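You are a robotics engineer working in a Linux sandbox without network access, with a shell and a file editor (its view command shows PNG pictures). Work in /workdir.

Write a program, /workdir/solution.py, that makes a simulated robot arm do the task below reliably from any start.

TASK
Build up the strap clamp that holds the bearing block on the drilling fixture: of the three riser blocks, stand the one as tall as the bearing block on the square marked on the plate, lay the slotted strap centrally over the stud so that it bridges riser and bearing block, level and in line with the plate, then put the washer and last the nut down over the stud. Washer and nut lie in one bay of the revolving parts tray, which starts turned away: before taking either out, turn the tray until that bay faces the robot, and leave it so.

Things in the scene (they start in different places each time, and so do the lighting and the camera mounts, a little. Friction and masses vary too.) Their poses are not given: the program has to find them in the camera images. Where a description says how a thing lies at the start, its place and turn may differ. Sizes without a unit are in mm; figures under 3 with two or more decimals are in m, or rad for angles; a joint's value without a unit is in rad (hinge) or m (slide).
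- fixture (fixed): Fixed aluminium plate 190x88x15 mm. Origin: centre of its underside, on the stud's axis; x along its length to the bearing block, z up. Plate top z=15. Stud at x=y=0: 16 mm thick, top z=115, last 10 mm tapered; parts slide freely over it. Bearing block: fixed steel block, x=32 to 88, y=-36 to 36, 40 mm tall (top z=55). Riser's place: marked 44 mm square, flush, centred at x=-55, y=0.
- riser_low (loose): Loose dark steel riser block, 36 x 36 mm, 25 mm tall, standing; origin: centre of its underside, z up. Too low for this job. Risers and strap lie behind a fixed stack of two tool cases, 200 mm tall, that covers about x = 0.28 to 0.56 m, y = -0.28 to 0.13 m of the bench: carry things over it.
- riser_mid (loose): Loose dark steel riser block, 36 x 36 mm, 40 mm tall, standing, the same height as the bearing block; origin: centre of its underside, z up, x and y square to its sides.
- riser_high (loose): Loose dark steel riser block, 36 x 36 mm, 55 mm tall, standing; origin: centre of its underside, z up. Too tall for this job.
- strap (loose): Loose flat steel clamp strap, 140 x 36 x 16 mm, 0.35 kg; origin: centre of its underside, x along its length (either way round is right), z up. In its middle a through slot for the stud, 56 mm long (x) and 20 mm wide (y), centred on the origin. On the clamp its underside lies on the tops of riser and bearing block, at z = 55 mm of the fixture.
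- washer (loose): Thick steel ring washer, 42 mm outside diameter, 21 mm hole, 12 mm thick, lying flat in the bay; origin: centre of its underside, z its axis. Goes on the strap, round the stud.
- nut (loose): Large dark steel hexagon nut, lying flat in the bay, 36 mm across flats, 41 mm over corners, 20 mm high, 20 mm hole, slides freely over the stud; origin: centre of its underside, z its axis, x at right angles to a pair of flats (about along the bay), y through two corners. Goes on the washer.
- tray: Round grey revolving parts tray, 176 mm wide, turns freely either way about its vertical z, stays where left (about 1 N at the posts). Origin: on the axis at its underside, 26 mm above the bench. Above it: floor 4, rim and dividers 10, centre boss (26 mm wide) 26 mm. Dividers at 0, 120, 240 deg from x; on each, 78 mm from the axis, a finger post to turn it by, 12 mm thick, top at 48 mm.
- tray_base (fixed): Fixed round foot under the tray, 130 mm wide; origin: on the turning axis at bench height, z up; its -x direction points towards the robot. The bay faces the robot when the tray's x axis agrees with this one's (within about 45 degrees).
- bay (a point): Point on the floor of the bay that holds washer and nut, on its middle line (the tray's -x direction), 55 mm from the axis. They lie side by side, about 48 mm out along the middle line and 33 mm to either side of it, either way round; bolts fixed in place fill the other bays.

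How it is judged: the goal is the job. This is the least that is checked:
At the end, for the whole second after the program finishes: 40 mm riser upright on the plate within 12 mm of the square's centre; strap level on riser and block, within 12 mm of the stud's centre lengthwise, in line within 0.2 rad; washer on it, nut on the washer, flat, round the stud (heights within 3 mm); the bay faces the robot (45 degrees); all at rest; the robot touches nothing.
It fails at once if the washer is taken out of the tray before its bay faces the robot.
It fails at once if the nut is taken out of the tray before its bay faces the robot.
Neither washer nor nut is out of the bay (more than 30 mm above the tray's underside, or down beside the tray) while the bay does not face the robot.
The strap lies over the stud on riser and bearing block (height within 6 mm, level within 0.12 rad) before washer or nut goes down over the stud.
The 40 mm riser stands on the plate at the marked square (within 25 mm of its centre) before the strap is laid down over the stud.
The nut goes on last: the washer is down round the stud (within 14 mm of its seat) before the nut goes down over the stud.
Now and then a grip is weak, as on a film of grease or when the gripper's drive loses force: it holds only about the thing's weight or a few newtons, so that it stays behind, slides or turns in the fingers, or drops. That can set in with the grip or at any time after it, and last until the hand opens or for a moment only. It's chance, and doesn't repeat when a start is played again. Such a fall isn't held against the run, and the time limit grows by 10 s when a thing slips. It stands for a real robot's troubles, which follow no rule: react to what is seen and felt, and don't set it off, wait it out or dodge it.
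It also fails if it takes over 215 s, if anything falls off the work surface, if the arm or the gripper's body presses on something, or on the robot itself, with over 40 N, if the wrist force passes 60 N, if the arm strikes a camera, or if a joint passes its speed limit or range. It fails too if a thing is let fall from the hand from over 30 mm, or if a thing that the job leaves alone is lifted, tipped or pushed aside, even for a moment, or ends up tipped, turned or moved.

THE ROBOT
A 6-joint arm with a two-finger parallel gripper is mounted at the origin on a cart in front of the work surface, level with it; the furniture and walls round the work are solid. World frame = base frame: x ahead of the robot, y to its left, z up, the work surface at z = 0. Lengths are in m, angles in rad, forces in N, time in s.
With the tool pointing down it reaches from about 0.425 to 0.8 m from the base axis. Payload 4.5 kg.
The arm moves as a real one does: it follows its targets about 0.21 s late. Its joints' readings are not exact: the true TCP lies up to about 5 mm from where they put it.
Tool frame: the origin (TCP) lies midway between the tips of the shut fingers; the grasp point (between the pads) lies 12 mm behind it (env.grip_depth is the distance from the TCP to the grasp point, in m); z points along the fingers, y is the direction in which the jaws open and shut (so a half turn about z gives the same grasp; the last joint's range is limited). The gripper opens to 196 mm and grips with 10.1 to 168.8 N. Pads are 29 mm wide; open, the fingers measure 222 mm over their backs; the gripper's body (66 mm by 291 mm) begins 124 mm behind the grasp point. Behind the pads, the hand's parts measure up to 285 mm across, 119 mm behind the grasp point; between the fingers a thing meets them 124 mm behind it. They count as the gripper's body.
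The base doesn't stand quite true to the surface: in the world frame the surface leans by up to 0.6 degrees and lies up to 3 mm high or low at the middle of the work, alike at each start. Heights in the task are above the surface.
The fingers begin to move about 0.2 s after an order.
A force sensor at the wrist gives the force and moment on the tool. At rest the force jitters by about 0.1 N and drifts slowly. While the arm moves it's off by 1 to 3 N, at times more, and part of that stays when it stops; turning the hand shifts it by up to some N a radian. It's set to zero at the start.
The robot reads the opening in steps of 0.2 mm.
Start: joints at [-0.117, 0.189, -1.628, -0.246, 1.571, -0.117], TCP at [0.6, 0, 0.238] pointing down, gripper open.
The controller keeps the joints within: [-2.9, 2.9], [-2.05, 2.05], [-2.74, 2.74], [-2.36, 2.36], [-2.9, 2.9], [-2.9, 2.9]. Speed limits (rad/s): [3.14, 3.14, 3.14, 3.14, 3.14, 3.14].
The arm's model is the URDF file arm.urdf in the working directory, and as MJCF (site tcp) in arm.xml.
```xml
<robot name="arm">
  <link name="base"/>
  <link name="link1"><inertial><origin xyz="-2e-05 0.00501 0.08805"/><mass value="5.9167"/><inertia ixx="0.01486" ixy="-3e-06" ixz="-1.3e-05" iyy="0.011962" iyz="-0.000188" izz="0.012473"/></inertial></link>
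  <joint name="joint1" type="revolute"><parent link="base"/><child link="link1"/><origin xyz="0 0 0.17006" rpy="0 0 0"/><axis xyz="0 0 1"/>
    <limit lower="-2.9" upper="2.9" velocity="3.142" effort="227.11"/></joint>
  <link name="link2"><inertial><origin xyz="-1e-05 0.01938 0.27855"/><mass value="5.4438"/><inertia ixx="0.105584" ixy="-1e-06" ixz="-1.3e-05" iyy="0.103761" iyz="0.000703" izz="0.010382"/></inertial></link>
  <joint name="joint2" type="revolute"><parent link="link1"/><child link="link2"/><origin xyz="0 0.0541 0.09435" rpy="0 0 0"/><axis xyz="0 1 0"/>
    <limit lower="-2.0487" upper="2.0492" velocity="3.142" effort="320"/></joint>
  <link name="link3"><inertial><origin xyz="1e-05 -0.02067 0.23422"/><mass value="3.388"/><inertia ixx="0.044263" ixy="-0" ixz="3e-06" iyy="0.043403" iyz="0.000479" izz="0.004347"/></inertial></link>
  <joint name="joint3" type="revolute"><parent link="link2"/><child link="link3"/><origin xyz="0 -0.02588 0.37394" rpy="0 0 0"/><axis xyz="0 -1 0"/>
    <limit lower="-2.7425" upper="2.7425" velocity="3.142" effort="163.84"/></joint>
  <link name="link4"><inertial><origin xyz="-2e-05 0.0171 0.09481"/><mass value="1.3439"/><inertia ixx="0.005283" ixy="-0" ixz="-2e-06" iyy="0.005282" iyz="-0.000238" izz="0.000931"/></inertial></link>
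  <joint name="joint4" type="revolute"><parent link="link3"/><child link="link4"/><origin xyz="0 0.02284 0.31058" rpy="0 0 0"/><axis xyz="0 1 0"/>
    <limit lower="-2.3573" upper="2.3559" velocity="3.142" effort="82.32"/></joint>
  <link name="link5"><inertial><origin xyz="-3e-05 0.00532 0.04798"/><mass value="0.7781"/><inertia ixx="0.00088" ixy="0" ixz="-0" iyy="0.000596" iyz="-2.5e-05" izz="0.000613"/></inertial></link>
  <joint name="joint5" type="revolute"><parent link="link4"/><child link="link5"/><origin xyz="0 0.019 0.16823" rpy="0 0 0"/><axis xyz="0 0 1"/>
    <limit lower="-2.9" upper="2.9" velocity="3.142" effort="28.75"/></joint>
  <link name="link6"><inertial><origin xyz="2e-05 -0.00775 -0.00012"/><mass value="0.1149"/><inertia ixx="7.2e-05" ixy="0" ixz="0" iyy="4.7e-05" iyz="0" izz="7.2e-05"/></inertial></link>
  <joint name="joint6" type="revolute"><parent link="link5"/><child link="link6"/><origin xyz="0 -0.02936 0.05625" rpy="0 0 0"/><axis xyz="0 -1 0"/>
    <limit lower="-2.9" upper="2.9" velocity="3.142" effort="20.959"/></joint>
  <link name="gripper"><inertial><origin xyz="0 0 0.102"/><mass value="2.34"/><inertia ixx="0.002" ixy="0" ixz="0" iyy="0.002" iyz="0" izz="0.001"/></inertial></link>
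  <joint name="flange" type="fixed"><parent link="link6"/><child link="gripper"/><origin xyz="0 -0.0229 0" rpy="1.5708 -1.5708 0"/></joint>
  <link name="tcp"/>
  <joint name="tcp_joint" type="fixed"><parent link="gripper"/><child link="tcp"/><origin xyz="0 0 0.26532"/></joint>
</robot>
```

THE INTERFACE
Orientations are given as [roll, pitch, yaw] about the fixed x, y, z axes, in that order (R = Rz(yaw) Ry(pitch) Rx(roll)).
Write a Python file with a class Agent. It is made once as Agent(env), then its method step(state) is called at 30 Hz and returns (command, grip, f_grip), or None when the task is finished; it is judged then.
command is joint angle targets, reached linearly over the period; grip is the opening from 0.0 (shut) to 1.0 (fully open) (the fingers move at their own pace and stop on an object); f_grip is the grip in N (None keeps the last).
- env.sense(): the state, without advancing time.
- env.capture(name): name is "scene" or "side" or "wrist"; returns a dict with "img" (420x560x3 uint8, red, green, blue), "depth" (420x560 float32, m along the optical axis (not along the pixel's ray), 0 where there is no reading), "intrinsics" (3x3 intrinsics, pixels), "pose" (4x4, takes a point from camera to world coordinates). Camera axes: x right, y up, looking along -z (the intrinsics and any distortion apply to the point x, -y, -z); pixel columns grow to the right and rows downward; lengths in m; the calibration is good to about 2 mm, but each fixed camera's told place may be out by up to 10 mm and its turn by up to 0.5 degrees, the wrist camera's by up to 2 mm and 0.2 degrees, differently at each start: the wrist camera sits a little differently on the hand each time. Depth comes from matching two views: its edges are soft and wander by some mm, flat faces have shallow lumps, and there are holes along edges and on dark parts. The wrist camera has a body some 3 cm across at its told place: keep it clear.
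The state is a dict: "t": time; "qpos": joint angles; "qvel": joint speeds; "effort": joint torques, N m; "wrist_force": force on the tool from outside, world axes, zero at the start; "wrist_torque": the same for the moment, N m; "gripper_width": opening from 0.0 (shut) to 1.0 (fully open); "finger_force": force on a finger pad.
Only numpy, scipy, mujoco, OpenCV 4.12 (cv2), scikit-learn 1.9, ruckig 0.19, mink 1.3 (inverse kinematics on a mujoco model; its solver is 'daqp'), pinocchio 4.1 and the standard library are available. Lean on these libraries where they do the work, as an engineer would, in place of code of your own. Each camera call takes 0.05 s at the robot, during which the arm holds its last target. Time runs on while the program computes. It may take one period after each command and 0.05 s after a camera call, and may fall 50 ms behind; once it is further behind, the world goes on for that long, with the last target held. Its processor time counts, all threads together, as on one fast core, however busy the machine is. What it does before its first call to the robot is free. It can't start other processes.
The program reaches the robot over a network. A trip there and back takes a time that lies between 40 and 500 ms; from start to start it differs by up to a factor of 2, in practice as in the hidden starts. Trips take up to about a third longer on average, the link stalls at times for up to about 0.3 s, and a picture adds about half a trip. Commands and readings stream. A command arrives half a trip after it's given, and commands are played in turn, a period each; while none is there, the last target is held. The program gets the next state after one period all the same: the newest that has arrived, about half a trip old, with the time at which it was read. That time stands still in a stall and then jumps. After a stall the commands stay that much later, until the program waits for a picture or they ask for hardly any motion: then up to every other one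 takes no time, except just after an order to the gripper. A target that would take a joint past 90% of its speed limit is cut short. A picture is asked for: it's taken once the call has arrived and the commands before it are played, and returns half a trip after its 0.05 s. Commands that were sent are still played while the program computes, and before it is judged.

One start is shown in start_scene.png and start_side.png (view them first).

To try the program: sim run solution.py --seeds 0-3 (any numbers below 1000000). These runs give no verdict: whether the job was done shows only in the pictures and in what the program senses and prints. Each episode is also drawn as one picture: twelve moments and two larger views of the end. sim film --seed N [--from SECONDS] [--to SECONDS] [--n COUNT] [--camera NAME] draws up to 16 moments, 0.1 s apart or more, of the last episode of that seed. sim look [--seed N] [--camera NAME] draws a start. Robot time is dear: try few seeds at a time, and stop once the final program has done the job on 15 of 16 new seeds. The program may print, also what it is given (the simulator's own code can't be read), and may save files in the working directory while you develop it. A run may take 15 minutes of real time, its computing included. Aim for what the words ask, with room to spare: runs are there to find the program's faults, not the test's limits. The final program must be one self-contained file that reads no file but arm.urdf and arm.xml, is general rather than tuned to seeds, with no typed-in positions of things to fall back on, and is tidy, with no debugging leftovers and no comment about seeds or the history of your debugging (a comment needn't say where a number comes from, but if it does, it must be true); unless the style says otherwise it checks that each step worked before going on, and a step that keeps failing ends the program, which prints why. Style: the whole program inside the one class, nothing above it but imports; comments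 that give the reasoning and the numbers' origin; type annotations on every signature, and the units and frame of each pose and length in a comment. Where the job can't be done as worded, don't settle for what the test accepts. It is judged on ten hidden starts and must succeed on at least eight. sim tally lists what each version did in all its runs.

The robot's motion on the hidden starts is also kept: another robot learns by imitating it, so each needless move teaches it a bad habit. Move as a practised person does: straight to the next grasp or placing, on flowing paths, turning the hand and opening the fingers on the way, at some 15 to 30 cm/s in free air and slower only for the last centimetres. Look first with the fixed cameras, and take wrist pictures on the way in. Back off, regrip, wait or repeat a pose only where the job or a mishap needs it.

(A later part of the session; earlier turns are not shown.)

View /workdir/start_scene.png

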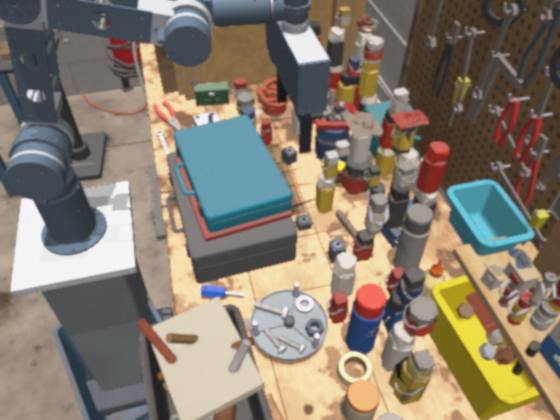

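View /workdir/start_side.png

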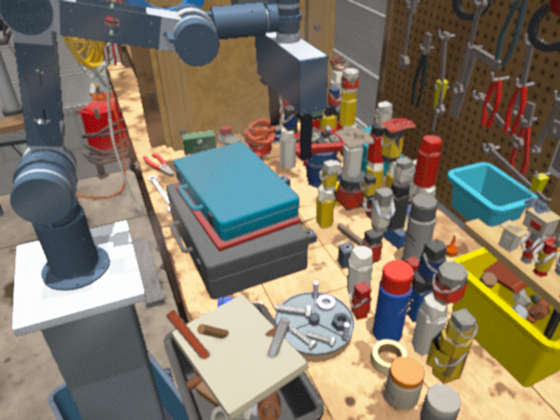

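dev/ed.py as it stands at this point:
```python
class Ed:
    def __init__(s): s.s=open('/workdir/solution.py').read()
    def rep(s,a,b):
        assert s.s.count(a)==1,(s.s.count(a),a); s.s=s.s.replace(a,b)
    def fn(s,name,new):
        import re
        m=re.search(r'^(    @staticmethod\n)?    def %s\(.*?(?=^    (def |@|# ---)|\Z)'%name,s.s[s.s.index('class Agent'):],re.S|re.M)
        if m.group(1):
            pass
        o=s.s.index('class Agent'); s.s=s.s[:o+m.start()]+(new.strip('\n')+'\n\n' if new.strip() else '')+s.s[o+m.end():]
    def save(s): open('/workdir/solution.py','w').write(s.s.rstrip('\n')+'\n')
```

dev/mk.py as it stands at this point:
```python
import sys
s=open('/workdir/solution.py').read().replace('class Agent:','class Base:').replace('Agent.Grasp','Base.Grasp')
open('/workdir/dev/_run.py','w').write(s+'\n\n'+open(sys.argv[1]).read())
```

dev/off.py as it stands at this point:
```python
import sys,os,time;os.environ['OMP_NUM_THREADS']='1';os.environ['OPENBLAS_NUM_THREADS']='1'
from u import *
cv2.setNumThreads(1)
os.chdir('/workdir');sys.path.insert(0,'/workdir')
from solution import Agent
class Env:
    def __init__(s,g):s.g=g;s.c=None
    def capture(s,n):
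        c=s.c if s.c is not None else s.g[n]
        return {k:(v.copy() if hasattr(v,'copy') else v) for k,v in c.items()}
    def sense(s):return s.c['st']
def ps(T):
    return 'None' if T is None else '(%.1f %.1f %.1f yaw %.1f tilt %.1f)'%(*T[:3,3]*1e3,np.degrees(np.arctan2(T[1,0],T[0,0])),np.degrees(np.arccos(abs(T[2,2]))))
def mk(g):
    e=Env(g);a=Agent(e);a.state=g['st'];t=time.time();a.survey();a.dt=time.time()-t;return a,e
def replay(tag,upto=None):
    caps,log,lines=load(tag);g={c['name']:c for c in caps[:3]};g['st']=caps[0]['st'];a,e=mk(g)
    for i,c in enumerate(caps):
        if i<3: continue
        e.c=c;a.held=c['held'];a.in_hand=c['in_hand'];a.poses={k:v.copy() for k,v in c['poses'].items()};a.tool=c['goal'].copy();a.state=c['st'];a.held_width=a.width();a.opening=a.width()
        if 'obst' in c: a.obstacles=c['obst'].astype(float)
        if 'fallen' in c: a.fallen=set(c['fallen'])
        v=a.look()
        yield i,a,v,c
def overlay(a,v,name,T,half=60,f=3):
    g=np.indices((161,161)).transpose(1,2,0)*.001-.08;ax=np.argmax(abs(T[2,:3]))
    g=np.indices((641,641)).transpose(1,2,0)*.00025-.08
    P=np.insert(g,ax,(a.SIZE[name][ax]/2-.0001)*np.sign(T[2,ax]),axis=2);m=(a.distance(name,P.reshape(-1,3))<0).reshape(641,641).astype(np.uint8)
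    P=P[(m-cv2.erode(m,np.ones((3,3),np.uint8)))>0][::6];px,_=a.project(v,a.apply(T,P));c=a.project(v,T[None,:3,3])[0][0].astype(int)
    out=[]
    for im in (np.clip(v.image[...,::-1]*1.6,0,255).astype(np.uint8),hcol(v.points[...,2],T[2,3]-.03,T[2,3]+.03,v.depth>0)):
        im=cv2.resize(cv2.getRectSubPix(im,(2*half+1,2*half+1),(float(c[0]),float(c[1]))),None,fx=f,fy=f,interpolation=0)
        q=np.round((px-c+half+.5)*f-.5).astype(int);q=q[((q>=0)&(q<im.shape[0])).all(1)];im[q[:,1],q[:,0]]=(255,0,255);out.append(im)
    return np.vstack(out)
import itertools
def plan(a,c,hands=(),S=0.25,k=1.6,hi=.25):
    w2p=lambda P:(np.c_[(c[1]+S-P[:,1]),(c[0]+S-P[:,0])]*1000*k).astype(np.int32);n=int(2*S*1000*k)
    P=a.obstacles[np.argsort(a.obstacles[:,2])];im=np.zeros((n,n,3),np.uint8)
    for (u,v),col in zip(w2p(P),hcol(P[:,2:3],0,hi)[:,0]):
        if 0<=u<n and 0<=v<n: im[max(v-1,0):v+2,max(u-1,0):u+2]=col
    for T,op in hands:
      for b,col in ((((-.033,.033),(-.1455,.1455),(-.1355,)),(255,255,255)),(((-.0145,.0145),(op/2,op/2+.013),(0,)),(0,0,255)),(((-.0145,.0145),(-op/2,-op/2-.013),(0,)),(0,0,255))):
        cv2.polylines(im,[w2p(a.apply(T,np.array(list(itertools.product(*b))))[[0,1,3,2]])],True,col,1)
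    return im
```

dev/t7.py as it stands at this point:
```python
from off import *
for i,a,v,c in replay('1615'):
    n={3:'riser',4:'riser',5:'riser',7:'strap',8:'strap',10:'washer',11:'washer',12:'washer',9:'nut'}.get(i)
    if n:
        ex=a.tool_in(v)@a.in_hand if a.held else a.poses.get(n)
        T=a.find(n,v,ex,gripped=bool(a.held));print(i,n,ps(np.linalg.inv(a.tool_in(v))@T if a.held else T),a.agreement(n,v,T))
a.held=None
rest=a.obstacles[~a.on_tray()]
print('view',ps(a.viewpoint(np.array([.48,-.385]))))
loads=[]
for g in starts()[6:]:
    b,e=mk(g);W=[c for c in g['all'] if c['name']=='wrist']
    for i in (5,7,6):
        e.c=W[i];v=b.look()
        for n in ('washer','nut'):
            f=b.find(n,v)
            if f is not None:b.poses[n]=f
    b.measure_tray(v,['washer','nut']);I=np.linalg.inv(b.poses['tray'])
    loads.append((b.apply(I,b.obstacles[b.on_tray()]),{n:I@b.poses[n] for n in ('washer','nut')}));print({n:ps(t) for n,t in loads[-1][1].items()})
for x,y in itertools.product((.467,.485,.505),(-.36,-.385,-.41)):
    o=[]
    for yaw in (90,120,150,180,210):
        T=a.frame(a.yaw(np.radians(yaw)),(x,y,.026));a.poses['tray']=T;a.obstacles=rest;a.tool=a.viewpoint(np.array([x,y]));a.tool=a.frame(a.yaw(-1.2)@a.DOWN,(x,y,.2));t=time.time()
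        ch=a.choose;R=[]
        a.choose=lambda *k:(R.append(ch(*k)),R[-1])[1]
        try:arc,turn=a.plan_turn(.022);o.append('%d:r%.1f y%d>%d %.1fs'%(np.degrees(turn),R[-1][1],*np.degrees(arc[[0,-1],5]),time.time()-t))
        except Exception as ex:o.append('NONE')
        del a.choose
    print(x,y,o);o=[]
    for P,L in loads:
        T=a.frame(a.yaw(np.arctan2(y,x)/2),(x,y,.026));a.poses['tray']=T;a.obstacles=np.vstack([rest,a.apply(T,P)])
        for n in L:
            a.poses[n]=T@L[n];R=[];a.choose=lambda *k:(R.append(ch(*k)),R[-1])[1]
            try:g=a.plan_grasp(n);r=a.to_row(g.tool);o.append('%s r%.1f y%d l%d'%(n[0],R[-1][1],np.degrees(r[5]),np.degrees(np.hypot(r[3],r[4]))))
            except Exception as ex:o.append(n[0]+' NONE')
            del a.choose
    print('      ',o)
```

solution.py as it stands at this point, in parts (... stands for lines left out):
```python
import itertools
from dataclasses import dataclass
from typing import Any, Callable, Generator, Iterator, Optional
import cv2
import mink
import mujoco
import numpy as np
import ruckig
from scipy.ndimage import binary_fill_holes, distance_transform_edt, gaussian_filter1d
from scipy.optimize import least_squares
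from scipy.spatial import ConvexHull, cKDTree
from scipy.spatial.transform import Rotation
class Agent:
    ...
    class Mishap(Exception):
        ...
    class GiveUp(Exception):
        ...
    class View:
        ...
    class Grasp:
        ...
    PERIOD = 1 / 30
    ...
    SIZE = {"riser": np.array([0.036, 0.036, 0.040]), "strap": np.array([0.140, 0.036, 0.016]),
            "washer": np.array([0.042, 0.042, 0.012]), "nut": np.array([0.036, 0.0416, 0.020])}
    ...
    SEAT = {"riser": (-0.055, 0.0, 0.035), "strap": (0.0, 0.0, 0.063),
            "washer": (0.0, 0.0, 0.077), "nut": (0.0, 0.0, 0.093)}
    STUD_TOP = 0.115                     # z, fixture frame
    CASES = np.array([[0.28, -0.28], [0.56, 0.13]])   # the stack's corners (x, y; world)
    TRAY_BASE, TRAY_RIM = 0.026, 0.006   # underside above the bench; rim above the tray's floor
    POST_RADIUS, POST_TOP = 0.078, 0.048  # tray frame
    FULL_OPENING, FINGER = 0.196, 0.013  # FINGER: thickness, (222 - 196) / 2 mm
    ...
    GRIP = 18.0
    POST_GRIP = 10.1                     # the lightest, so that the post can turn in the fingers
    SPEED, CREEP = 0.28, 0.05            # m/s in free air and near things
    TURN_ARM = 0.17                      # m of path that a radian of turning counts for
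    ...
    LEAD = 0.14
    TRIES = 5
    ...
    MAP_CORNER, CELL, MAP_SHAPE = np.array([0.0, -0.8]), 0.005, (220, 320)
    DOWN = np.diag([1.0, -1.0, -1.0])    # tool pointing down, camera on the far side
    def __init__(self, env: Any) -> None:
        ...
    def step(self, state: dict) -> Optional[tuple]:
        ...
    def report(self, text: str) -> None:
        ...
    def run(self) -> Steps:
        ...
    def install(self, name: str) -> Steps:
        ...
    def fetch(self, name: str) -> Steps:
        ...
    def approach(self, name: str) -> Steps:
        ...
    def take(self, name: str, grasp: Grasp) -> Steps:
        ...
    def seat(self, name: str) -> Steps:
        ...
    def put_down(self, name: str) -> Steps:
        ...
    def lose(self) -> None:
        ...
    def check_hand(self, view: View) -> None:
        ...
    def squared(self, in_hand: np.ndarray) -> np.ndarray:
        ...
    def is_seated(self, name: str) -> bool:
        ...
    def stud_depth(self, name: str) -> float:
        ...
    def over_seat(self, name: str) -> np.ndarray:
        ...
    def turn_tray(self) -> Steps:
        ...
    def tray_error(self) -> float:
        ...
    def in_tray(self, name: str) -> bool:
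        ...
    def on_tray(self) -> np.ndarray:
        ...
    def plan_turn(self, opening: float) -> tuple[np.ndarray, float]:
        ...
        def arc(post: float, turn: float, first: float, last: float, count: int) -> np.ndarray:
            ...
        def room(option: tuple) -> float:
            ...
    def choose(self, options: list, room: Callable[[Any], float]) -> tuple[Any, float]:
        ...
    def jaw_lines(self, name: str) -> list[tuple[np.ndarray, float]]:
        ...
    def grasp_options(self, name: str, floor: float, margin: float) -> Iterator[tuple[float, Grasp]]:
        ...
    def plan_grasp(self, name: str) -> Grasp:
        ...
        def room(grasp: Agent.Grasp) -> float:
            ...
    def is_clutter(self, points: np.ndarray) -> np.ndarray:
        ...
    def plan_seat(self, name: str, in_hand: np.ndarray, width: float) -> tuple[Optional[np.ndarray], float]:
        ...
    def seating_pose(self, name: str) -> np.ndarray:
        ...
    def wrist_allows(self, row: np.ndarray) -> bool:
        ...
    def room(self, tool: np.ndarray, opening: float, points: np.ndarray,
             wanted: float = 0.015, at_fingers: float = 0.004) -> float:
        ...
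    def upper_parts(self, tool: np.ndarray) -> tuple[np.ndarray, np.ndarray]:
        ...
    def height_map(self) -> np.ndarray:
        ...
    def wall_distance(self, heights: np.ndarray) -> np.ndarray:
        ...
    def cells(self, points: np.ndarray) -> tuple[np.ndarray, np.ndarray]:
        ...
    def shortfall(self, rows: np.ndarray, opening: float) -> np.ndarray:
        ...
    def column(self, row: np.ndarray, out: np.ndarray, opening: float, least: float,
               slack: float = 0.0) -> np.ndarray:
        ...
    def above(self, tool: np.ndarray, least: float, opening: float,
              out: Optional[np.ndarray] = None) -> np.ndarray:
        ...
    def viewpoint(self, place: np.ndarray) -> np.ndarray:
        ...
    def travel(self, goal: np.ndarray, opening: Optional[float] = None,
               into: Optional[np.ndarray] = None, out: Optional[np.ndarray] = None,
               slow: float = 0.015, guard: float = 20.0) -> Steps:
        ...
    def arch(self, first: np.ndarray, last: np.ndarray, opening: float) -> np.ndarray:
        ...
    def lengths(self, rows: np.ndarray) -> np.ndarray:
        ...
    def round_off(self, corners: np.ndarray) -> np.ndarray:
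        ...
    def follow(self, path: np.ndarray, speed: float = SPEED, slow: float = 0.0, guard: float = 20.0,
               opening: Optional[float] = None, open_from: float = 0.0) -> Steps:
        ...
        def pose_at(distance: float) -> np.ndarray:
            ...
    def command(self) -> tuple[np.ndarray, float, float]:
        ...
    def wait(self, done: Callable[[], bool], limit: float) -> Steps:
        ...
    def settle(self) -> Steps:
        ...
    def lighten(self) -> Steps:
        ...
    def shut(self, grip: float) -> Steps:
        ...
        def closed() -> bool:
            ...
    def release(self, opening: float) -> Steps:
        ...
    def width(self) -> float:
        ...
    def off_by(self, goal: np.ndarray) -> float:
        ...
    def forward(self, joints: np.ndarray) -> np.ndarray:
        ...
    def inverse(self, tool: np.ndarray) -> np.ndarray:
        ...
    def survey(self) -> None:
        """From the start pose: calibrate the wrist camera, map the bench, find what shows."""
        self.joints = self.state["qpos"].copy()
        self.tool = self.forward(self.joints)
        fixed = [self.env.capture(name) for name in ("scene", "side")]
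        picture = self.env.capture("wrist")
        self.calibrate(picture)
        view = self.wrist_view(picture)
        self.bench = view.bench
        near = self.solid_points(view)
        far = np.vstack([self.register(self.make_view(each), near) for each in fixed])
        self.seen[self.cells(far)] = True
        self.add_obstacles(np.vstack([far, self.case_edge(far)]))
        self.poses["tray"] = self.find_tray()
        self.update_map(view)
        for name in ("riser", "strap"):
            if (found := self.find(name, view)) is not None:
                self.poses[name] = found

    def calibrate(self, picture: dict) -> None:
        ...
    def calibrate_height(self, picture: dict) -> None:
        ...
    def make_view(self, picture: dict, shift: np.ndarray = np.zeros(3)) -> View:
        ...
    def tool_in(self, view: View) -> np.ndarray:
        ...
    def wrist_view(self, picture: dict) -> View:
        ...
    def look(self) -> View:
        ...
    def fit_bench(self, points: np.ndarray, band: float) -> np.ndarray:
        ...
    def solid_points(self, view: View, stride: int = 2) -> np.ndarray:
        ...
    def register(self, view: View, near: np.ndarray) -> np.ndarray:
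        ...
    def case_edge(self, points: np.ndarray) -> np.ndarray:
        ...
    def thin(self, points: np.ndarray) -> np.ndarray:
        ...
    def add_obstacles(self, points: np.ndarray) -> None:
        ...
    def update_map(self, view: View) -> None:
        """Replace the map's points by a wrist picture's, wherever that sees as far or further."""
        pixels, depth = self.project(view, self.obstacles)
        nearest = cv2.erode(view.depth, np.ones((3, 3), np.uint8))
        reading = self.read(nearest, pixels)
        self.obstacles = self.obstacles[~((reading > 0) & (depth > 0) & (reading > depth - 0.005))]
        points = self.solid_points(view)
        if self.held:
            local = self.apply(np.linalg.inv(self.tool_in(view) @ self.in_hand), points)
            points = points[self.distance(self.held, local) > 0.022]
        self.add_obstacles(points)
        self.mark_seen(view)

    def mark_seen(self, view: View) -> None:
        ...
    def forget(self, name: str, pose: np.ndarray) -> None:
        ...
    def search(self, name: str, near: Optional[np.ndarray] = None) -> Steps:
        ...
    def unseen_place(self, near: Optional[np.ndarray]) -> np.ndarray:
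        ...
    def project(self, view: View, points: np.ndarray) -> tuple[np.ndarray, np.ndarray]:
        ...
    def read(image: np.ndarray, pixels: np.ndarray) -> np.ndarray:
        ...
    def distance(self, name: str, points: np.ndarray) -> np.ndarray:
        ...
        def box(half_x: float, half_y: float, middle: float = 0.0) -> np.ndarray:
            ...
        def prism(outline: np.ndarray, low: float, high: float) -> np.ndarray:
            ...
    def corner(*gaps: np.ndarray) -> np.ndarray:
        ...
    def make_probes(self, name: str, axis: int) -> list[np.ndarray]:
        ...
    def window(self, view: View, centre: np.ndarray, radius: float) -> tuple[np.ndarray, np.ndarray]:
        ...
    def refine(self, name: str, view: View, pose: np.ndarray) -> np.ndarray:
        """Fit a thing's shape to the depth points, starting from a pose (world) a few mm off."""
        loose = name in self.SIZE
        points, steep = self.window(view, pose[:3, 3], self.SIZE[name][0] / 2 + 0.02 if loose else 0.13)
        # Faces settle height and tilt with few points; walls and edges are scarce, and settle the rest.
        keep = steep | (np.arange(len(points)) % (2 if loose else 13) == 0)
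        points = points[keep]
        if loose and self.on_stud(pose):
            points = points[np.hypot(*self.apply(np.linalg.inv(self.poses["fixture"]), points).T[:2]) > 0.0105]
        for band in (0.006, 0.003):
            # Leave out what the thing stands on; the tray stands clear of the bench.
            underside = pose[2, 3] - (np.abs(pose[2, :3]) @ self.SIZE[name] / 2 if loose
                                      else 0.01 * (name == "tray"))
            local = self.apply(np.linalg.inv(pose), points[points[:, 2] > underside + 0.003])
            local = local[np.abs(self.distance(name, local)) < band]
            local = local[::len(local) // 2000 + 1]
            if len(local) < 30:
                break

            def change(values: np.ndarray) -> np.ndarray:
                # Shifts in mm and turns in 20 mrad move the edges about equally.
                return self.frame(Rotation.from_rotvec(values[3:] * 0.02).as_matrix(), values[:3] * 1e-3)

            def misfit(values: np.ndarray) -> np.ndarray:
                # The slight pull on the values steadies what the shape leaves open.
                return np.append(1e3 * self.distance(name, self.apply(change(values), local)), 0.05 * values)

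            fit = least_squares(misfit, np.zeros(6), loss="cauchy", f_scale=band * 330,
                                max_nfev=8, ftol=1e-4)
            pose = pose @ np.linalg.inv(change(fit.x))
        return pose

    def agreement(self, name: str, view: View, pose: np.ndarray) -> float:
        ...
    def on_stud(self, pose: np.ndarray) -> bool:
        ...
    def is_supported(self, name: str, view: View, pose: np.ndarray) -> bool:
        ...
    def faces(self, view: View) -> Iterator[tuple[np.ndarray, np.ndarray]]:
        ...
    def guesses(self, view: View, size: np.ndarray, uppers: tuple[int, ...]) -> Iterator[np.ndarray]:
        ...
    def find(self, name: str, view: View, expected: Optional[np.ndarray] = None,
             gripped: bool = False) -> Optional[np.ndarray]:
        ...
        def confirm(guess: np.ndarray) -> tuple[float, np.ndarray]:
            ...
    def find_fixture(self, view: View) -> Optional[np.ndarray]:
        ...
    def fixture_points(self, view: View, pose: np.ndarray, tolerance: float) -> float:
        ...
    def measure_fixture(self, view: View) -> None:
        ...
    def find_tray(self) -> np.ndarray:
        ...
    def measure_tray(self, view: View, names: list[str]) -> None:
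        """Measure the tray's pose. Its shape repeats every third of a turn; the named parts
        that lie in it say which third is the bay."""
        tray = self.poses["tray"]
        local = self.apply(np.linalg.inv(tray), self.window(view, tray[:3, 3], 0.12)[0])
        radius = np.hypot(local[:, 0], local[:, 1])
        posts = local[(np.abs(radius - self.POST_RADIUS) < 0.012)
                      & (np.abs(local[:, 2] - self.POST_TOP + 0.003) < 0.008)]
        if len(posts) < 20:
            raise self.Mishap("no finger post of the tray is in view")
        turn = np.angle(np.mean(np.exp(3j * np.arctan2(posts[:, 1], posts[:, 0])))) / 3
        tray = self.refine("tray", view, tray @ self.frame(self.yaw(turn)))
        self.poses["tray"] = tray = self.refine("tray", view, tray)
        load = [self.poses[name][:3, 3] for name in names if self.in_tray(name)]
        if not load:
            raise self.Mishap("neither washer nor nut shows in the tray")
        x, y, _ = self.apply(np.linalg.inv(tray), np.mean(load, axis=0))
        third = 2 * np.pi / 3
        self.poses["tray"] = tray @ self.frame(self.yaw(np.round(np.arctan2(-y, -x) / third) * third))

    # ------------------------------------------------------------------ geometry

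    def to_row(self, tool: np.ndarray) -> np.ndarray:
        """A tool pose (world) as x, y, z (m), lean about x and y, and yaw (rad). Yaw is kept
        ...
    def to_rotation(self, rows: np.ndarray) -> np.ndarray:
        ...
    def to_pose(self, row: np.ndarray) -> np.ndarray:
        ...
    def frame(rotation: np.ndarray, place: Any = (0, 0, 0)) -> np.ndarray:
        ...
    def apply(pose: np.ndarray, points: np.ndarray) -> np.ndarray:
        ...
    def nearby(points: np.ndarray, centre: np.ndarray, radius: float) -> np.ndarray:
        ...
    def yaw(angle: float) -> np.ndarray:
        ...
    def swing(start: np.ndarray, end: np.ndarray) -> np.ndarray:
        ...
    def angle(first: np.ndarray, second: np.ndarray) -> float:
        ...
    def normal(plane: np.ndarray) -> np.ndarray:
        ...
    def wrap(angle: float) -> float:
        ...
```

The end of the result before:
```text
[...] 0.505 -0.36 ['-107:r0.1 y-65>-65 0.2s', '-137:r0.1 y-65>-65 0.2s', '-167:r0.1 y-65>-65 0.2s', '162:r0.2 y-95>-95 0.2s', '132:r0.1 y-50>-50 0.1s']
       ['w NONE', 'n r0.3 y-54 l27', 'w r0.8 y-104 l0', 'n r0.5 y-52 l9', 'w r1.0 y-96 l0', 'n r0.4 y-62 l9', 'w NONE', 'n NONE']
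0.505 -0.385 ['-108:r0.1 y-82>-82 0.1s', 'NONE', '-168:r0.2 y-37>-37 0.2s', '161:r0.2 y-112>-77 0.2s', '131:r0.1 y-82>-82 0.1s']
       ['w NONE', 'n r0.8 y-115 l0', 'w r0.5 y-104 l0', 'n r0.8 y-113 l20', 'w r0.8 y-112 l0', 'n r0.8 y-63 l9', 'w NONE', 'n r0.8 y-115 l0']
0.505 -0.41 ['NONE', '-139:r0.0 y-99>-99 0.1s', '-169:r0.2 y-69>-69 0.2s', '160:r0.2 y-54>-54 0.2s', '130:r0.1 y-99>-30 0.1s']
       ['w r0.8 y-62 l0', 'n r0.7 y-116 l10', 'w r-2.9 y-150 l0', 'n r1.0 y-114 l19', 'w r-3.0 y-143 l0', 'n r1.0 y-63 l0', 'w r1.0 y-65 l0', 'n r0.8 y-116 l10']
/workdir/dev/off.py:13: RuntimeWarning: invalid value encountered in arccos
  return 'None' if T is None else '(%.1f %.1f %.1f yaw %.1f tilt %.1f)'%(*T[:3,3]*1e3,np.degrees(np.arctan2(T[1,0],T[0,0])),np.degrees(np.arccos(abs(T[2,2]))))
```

```bash
cd /workdir/dev; sed -i 's/arccos(abs(T\[2,2\]))/arccos(min(1,abs(T[2,2])))/' off.py; cat > t8.py <<'E'
from off import *
for i,a,v,c in replay('1615'): pass
a.held=None
r=np.hypot(*(a.obstacles[:,:2]-a.poses['tray'][:2,3]).T)
rest=a.obstacles[~((r<.1)&(a.obstacles[:,2]<.085))]
loads=[]
for g in starts()[6:]:
    b,e=mk(g);W=[c for c in g['all'] if c['name']=='wrist']
    for i in (5,7,6):
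        e.c=W[i];v=b.look()
        for n in ('washer','nut'):
            f=b.find(n,v)
            if f is not None:b.poses[n]=f
    b.measure_tray(v,['washer','nut']);I=np.linalg.inv(b.poses['tray'])
    loads.append((b.apply(I,b.obstacles[b.on_tray()]),{n:I@b.poses[n] for n in ('washer','nut')}))
pickle.dump((rest,loads,a.bench,a.mount),open('dev/trayset.pkl','wb'))
ims=[]
for P,L in loads:
    T=a.frame(a.yaw(np.radians(-19)),(.485,-.385,.026));a.obstacles=np.vstack([rest,a.apply(T,P)]);a.obstacles=a.obstacles[a.obstacles[:,2]>.038];ims.append(plan(a,(.485,-.385),S=.13,k=3,hi=.14))
cv2.imwrite('dev/a.png',np.vstack([np.hstack(ims[:2]),np.hstack(ims[2:])]))
E
python t8.py
```

View /workdir/dev/a.png

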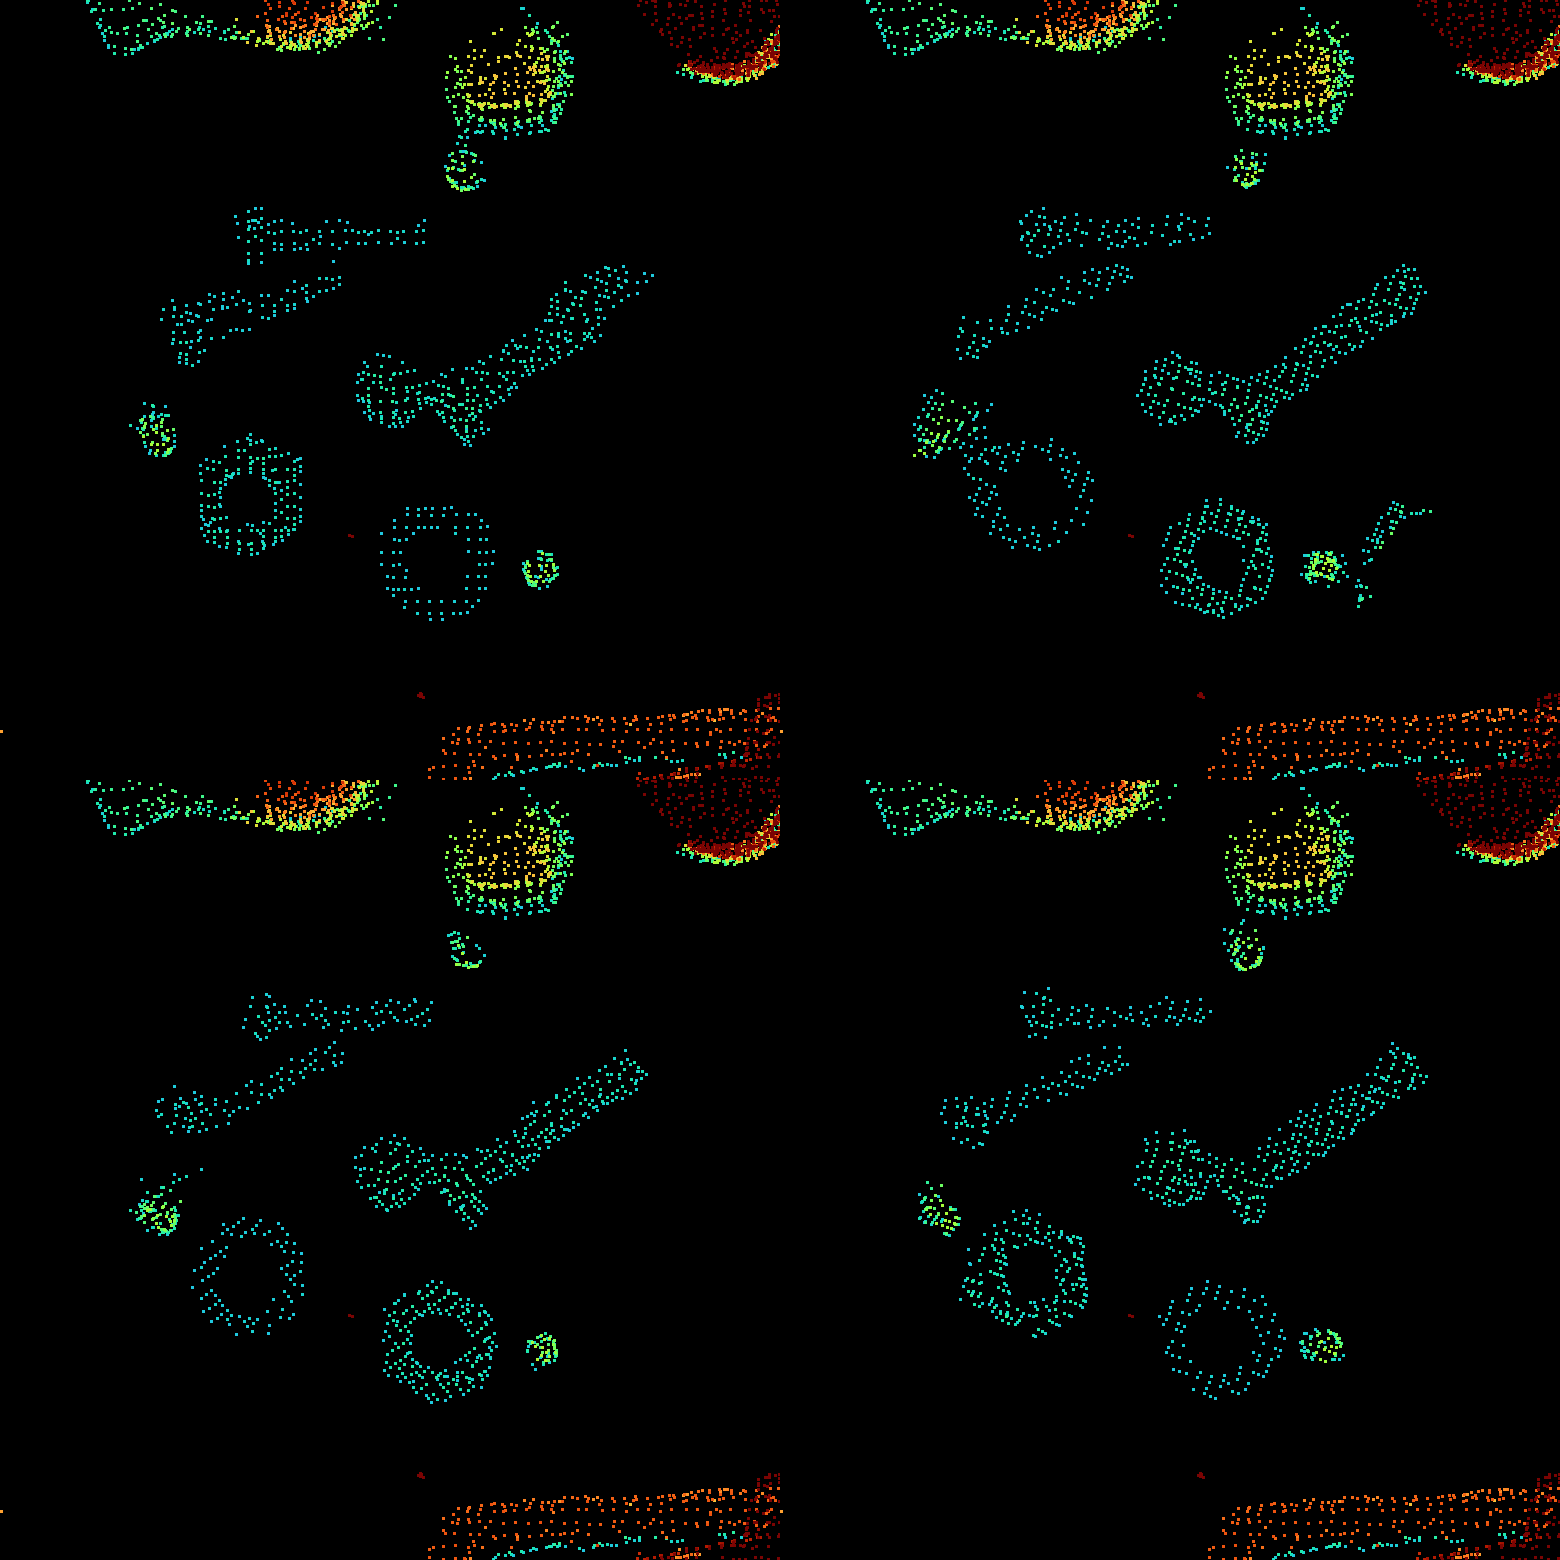

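```bash
cd /workdir/dev; python - <<'E'
from ed import Ed
e=Ed()
e.rep('''        points = self.solid_points(view)
        if self.held:
            local = self.apply(np.linalg.inv(self.tool_in(view) @ self.in_hand), points)
            points = points[self.distance(self.held, local) > 0.022]
        self.add_obstacles(points)
''','''        points = self.solid_points(view)
        local = self.apply(np.linalg.inv(self.tool_in(view)), points)
        # Moving fingers are not quite where their reading puts them: leave out their whole track.
        keep = (np.abs(local[:, 0]) > 0.04) | (np.abs(local[:, 1]) > 0.125) | (local[:, 2] > 0.02)
        if self.held:
            keep &= self.distance(self.held, self.apply(np.linalg.inv(self.in_hand), local)) > 0.022
        self.add_obstacles(points[keep])
''')
e.rep('''        self.poses["tray"] = self.find_tray()
''','''        self.poses["tray"] = self.find_tray()
        # From afar the tray's load is a blur; the wrist camera will map it.
        self.obstacles = self.obstacles[~self.on_tray(0.012)]
''')
e.fn('on_tray','''
    def on_tray(self, margin: float = 0.0) -> np.ndarray:
        """Which obstacle points belong to the tray and its load (a bolt overhangs the rim),
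        give or take a margin (m)."""
        x, y, z = self.apply(np.linalg.inv(self.poses["tray"]), self.obstacles).T
        return (np.hypot(x, y) < np.where(z < 0.03, 0.096, 0.088) + margin) & (z < 0.055 + margin)
''')
e.rep('''/ third) * third))
''','''/ third) * third))
        # The posts' tops go into the map even if the hand hides them.
        around = np.exp(1j * np.linspace(0, 2 * np.pi, 12, endpoint=False))
        tops = np.add.outer(self.POST_RADIUS * around[::4], 0.006 * around).ravel()
        self.add_obstacles(self.apply(tray, np.column_stack([tops.real, tops.imag, np.full(36, self.POST_TOP)])))
''')
e.rep('''(2 if loose else 13) == 0)''','''(2 if loose else 7) == 0)''')
e.save()
E
python t8.py; cat > t9.py <<'E'
from off import *
rest,loads,bench,mount=pickle.load(open('dev/trayset.pkl','rb'))
a=Agent(None);a.bench=bench;a.mount=mount;a.state={'gripper_width':.2};a.obstacles=rest;a.add_obstacles(rest[:5]);ch=a.choose
for share in (0.5,0.75,1):
 print('share',share)
 a.tray_error=lambda:a.wrap(np.arctan2(a.poses['tray'][1,3],a.poses['tray'][0,3])*share-np.arctan2(a.poses['tray'][1,0],a.poses['tray'][0,0]))
 for x,y in itertools.product((.467,.485,.502),(-.36,-.385,-.41)):
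    o=[]
    for yaw in (90,120,150,180,210):
        T=a.frame(a.yaw(np.radians(yaw)),(x,y,.025));a.poses['tray']=T;a.obstacles=rest;a.tool=a.frame(a.yaw(-1.2)@a.DOWN,(x,y,.2));t=time.time();R=[]
        a.choose=lambda *k:(R.append(ch(*k)),R[-1])[1]
        try:arc,turn=a.plan_turn(.022);o.append('%d:r%.1f'%(np.degrees(turn),R[-1][1]))
        except Exception as ex:o.append('NONE')
    o.append('|')
    for P,L in loads:
        T=a.frame(a.yaw(np.arctan2(y,x)*share),(x,y,.0265));a.poses['tray']=T;a.obstacles=np.vstack([rest,a.apply(T,P)])
        for n in L:
            a.poses[n]=T@L[n];R=[]
            try:g=a.plan_grasp(n);r=a.to_row(g.tool);o.append('%s r%.1f y%d l%d'%(n[0],R[-1][1],np.degrees(r[5]),np.degrees(np.hypot(r[3],r[4]))))
            except Exception as ex:o.append(n[0]+' NONE')
    print(x,y,'  '.join(o))
E
python t9.py
```

```text
share 0.5
0.467 -0.36 -108:r1.0  -138:r1.0  -168:r1.0  161:r1.0  131:r1.0  |  w r1.0 y-61 l0  n r1.0 y-115 l9  w r1.0 y-75 l0  n r1.0 y-53 l0  w r1.0 y-82 l0  n r1.0 y-63 l9  w r1.0 y-64 l0  n r1.0 y-116 l9
0.467 -0.385 -109:r1.0  -139:r0.7  -169:r0.7  160:r0.4  130:r0.7  |  w r1.0 y-137 l0  n r1.0 y-116 l9  w r1.0 y-76 l0  n r1.0 y-114 l0  w r1.0 y-83 l0  n r1.0 y-64 l9  w r0.9 y-140 l0  n r1.0 y-117 l9
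0.467 -0.41 -110:r0.8  -140:r0.6  -170:r0.6  159:r0.3  129:r0.5  |  w r0.7 y-138 l0  n r1.0 y-117 l0  w r1.0 y-76 l0  n r1.0 y-115 l10  w r1.0 y-84 l0  n r0.9 y-124 l10  w r0.9 y-141 l0  n r1.0 y-117 l0
0.485 -0.36 -108:r1.0  -138:r1.0  -168:r0.9  161:r1.0  131:r1.0  |  w r1.0 y-61 l0  n r1.0 y-115 l19  w r1.0 y-74 l0  n r1.0 y-52 l0  w r1.0 y-81 l0  n r1.0 y-62 l9  w r1.0 y-64 l0  n r1.0 y-115 l19
0.485 -0.385 -109:r0.9  -139:r0.7  190:r0.9  160:r0.9  130:r0.9  |  w r1.0 y-62 l0  n r1.0 y-116 l9  w r1.0 y-75 l0  n r1.0 y-53 l0  w r1.0 y-82 l0  n r1.0 y-63 l9  w r1.0 y-65 l0  n r1.0 y-116 l9
0.485 -0.41 -110:r0.6  -140:r0.4  189:r0.7  159:r0.7  129:r0.6  |  w r1.0 y-63 l0  n r1.0 y-116 l0  w r1.0 y-76 l0  n r1.0 y-114 l0  w r1.0 y-83 l0  n r0.9 y-124 l0  w r1.0 y-66 l0  n r1.0 y-117 l0
0.502 -0.36 -107:r1.0  -137:r1.0  -167:r0.9  162:r1.0  132:r1.0  |  w r1.0 y-60 l0  n r0.8 y-114 l9  w r1.0 y-74 l0  n r1.0 y-52 l0  w r1.0 y-81 l0  n r1.0 y-62 l9  w r1.0 y-63 l0  n r1.0 y-115 l19
0.502 -0.385 -108:r1.0  -138:r0.5  -168:r0.3  161:r1.0  131:r1.0  |  w r1.0 y-61 l0  n r1.0 y-115 l9  w r1.0 y-75 l0  n r1.0 y-53 l0  w r1.0 y-82 l0  n r0.9 y-123 l0  w r1.0 y-64 l0  n r1.0 y-116 l9
0.502 -0.41 -109:r1.0  -139:r0.4  190:r0.4  160:r0.9  130:r0.7  |  w r1.0 y-137 l0  n r1.0 y-116 l0  w r1.0 y-75 l0  n r1.0 y-114 l0  w r1.0 y-82 l0  n r0.9 y-123 l0  w r1.0 y-65 l0  n r1.0 y-116 l0
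share 0.75
0.467 -0.36 -118:r0.9  -148:r0.9  -178:r0.9  -208:r1.0  121:r1.0  |  w r1.0 y-71 l0  n r1.0 y-124 l27  w r1.0 y-84 l0  n r1.0 y-62 l0  w r1.0 y-91 l0  n r1.0 y-72 l9  w r1.0 y-74 l0  n r1.0 y-125 l27
0.467 -0.385 -119:r0.7  -149:r0.5  -179:r0.6  150:r0.5  120:r0.7  |  w r1.0 y-147 l0  n r1.0 y-126 l19  w r1.0 y-85 l0  n r1.0 y-64 l0  w r1.0 y-92 l0  n r1.0 y-73 l9  w r0.9 y-150 l0  n r1.0 y-126 l19
0.467 -0.41 -120:r0.4  -150:r0.4  -180:r0.4  149:r0.3  119:r0.5  |  w r1.0 y-148 l0  n r1.0 y-127 l9  w r1.0 y-87 l0  n r1.0 y-125 l10  w r1.0 y-94 l0  n r0.9 y-135 l0  w r0.9 y-152 l0  n r1.0 y-128 l9
0.485 -0.36 -117:r1.0  -147:r1.0  182:r1.0  152:r1.0  122:r1.0  |  w r1.0 y-70 l0  n r1.0 y-124 l27  w r1.0 y-83 l0  n r1.0 y-61 l0  w r1.0 y-90 l0  n r1.0 y-71 l9  w r1.0 y-73 l0  n r1.0 y-124 l27
0.485 -0.385 -118:r0.9  -148:r0.7  181:r0.9  151:r0.9  121:r0.9  |  w r1.0 y-71 l0  n r1.0 y-125 l19  w r1.0 y-85 l0  n r1.0 y-63 l0  w r1.0 y-92 l0  n r1.0 y-73 l9  w r1.0 y-74 l0  n r1.0 y-126 l19
0.485 -0.41 -120:r0.7  -150:r0.4  179:r0.6  149:r0.6  119:r0.7  |  w r1.0 y-73 l0  n r1.0 y-126 l9  w r1.0 y-86 l0  n r1.0 y-64 l0  w r1.0 y-93 l0  n r1.0 y-74 l9  w r1.0 y-76 l0  n r1.0 y-127 l9
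0.502 -0.36 -116:r1.0  -146:r1.0  -176:r0.9  153:r1.0  123:r1.0  |  w r1.0 y-69 l0  n r1.0 y-123 l27  w r1.0 y-83 l0  n r1.0 y-61 l0  w r1.0 y-90 l0  n r1.0 y-71 l9  w r1.0 y-72 l0  n r1.0 y-124 l27
0.502 -0.385 -118:r1.0  -148:r0.5  -178:r0.3  151:r1.0  121:r1.0  |  w r1.0 y-71 l0  n r1.0 y-124 l19  w r1.0 y-84 l0  n r1.0 y-62 l0  w r1.0 y-91 l0  n r1.0 y-72 l9  w r1.0 y-74 l0  n r0.9 y-125 l9
0.502 -0.41 -119:r1.0  -149:r0.4  180:r0.4  150:r1.0  120:r1.0  |  w r1.0 y-72 l0  n r1.0 y-126 l0  w r1.0 y-85 l0  n r1.0 y-63 l0  w r1.0 y-92 l0  n r1.0 y-73 l9  w r1.0 y-75 l0  n r1.0 y-126 l0
share 1
0.467 -0.36 -127:r0.9  -157:r1.0  -187:r1.0  -217:r1.0  112:r1.0  |  w r1.0 y-80 l0  n r0.3 y-74 l27  w r1.0 y-93 l0  n r1.0 y-72 l0  w r0.5 y-100 l0  n r1.0 y-81 l9  w r1.0 y-83 l0  n r0.3 y-134 l27
0.467 -0.385 -129:r0.5  -159:r0.5  -189:r0.5  140:r0.5  110:r0.7  |  w r1.0 y-82 l0  n r1.0 y-136 l27  w r1.0 y-95 l0  n r1.0 y-74 l0  w r1.0 y-102 l0  n r1.0 y-83 l9  w r1.0 y-85 l0  n r1.0 y-136 l27
0.467 -0.41 -131:r0.3  -161:r0.3  -191:r0.4  138:r0.3  108:r0.5  |  w r1.0 y20 l0  n r1.0 y-138 l19  w r1.0 y-97 l0  n r1.0 y-135 l0  w r1.0 y-104 l0  n r0.9 y-145 l0  w r0.9 y17 l0  n r1.0 y-138 l19
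0.485 -0.36 -126:r1.0  -156:r1.0  173:r1.0  143:r1.0  113:r1.0  |  w r1.0 y-79 l0  n r0.3 y-73 l27  w r1.0 y-92 l0  n r1.0 y-71 l0  w r0.6 y-99 l0  n r1.0 y-80 l9  w r1.0 y-82 l0  n r-2.8 y-133 l27
0.485 -0.385 -128:r0.9  -158:r0.7  171:r0.9  141:r0.9  111:r0.8  |  w r1.0 y-81 l0  n r1.0 y-135 l27  w r1.0 y-94 l0  n r1.0 y-72 l0  w r1.0 y-101 l0  n r1.0 y-82 l9  w r1.0 y-84 l0  n r1.0 y-135 l27
0.485 -0.41 -130:r0.7  -160:r0.4  169:r0.7  139:r0.6  109:r0.6  |  w r1.0 y-83 l0  n r1.0 y-136 l19  w r1.0 y-96 l0  n r1.0 y-74 l0  w r1.0 y-103 l0  n r1.0 y-84 l9  w r1.0 y-86 l0  n r0.9 y-137 l9
0.502 -0.36 -125:r1.0  -155:r1.0  -185:r0.9  144:r1.0  114:r1.0  |  w r1.0 y-78 l0  n r0.5 y-132 l27  w r1.0 y-91 l0  n r1.0 y-70 l0  w r0.9 y-99 l0  n r1.0 y-79 l9  w r1.0 y-81 l0  n r0.5 y-132 l27
0.502 -0.385 -127:r1.0  -157:r0.5  172:r0.3  142:r1.0  112:r1.0  |  w r1.0 y-80 l0  n r1.0 y-134 l27  w r1.0 y-93 l0  n r1.0 y-72 l0  w r1.0 y-100 l0  n r1.0 y-81 l9  w r1.0 y-83 l0  n r1.0 y-134 l27
0.502 -0.41 -129:r1.0  -159:r0.4  170:r0.4  140:r1.0  110:r1.0  |  w r1.0 y-82 l0  n r1.0 y-136 l9  w r1.0 y-95 l0  n r1.0 y-73 l0  w r1.0 y-102 l0  n r1.0 y-83 l9  w r1.0 y-85 l0  n r1.0 y-136 l9
```

```bash
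cd /workdir; rm data/r_*1615.txt; python dev/mk.py dev/plain.py; sim run dev/_run.py --seeds 20-23; grep -h 'err\|hand (\|ok=False' data/r_*.txt
```

```text
seed 20: ran (56.11 s, 1.91 s of it while the program computed)
  peaks (forces smoothed over 0.04 s; joint_speed as a share of its limit): {'wrist_N': 26.1, 'joint_speed': 0.47}
  printed:
    r_219852_1817
      11.4 s  riser is in place
      21.6 s  strap is in place
      30.6 s  tray turned by 144 degrees
      41.4 s  washer is in place
      54.5 s  nut is in place
      54.5 s  the clamp is built
    {'riser': '(-53.2 0.3 34.1 y179 t0.4)', 'strap': '(2.9 -0.2 61.8 y0 t0.4)', 'washer': '(0.3 -0.9 76.4 y120 t0.4)', 'nut': '(0.7 0.8 92.6 y72 t0.3)'}
seed 21: stopped at 14.42 s: the force at the wrist passed 60 N (14.42 s, 1.42 s of it while the program computed)
  peaks (forces smoothed over 0.04 s; joint_speed as a share of its limit): {'wrist_N': 69.85, 'joint_speed': 0.47}
  printed:
    r_219852_1818
      11.3 s  riser is in place
seed 22: ran (70.16 s, 2.57 s of it while the program computed)
  peaks (forces smoothed over 0.04 s; joint_speed as a share of its limit): {'wrist_N': 30.24, 'joint_speed': 0.53}
  printed:
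    r_219852_1819
      15.2 s  riser is in place
      26.4 s  strap is in place
      34.8 s  tray turned by -128 degrees
      37.9 s  the bay does not face the robot yet
      44.2 s  tray turned by -98 degrees
      55.6 s  washer is in place
      68.6 s  nut is in place
      68.6 s  the clamp is built
    {'riser': '(-57.4 -2.7 36.0 y-91 t0.2)', 'strap': '(0.7 -1.3 63.3 y0 t0.4)', 'washer': '(1.5 -1.9 77.4 y-105 t0.2)', 'nut': '(0.3 -0.4 93.9 y-119 t0.1)'}
seed 23: ran (70.03 s, 3.32 s of it while the program computed)
  peaks (forces smoothed over 0.04 s; joint_speed as a share of its limit): {'wrist_N': 32.95, 'joint_speed': 0.53}
  printed:
    r_219852_1824
      18.0 s  riser is in place
      28.2 s  strap is in place
      38.1 s  tray turned by 205 degrees
      40.0 s  the bay does not face the robot yet
      44.5 s  tray turned by -20 degrees
      54.8 s  washer: it did not come to rest in its place
      56.3 s  washer is in place
      68.5 s  nut is in place
      68.5 s  the clamp is built
    {'riser': '(-55.4 -0.6 35.1 y89 t0.4)', 'strap': '(1.5 -1.3 62.5 y0 t0.3)', 'washer': '(0.5 -4.3 77.3 y61 t0.5)', 'nut': '(-0.8 0.1 93.0 y-2 t0.4)'}
seed 20 drawn, picture: /workdir/pics/film_21_20.png
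seed 21 drawn, picture: /workdir/pics/film_21_21.png
seed 22 drawn, picture: /workdir/pics/film_21_22.png
seed 23 drawn, picture: /workdir/pics/film_21_23.png
4 run
   7.3 hand (0.0 -0.0 -4.5 y-180 t10.0) -> (0.5 -0.0 -4.8 y-180 t10.0)
  17.9 hand (0.0 0.0 2.3 y-90 t5.0) -> (0.4 0.0 1.7 y-90 t5.0)
  25.3 tray (482.7 -440.4 25.3 y-165 t0.5) err 144.0
  32.0 tray (482.3 -441.8 25.1 y-28 t0.7) err 6.8
  38.1 hand (-0.0 0.0 1.5 y-150 t0.0) -> (0.0 0.0 1.1 y-150 t0.0)
  45.3 tray (482.9 -441.6 25.0 y-28 t0.4) err 7.2
  51.5 hand (-0.0 0.0 4.0 y-90 t10.0) -> (0.1 0.0 3.8 y-90 t10.0)
   7.0 hand (-0.0 0.0 -5.8 y0 t5.0) -> (0.4 0.0 -6.5 y0 t5.0)
   9.3 hand (0.0 0.0 -3.3 y-90 t15.0) -> (-0.4 -0.0 -5.3 y-90 t14.8)
  10.4 hand (-0.4 -0.0 -5.3 y-90 t14.8) -> (-0.3 -0.0 -5.3 y-90 t14.8)
  22.1 hand (0.0 0.0 0.5 y-90 t10.0) -> (0.5 -0.0 -1.1 y-90 t9.7)
  29.8 tray (516.2 -391.5 23.4 y109 t0.2) err -128.0
  37.9 tray (516.0 -389.9 24.2 y79 t0.5) err -97.4
  39.8 tray (515.6 -392.1 23.3 y79 t0.5) err -98.0
  45.6 tray (517.5 -390.8 23.9 y-21 t0.6) err 2.8
  51.6 hand (0.0 0.0 1.4 y-45 t0.0) -> (-0.1 0.0 0.2 y-45 t0.0)
  59.0 tray (516.5 -392.5 23.3 y-17 t0.6) err -1.3
  64.9 hand (0.0 0.0 -2.4 y-90 t0.0) -> (-0.2 0.0 -3.9 y-90 t0.0)
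  14.2 hand (-8.0 0.0 -7.2 y-90 t0.0) -> (-8.5 0.0 -7.6 y-90 t4.7)
  24.6 hand (-8.0 -0.0 -0.0 y90 t5.0) -> (-8.1 -0.0 -0.6 y90 t5.0)
  32.7 tray (496.5 -405.6 25.2 y135 t0.5) err -154.9
  40.0 tray (497.2 -406.1 25.2 y0 t0.8) err -19.7
  41.2 tray (496.3 -406.1 25.1 y0 t0.8) err -19.9
  45.8 tray (496.6 -406.7 25.2 y-19 t0.7) err -0.8
  51.6 hand (-0.0 0.0 1.5 y-105 t0.0) -> (-0.1 0.0 1.0 y-105 t0.0)
  59.9 tray (497.4 -407.2 25.1 y-18 t0.7) err -1.5
  65.7 hand (0.0 0.0 -2.5 y-30 t0.0) -> (-0.4 0.0 -3.1 y-30 t0.0)
```

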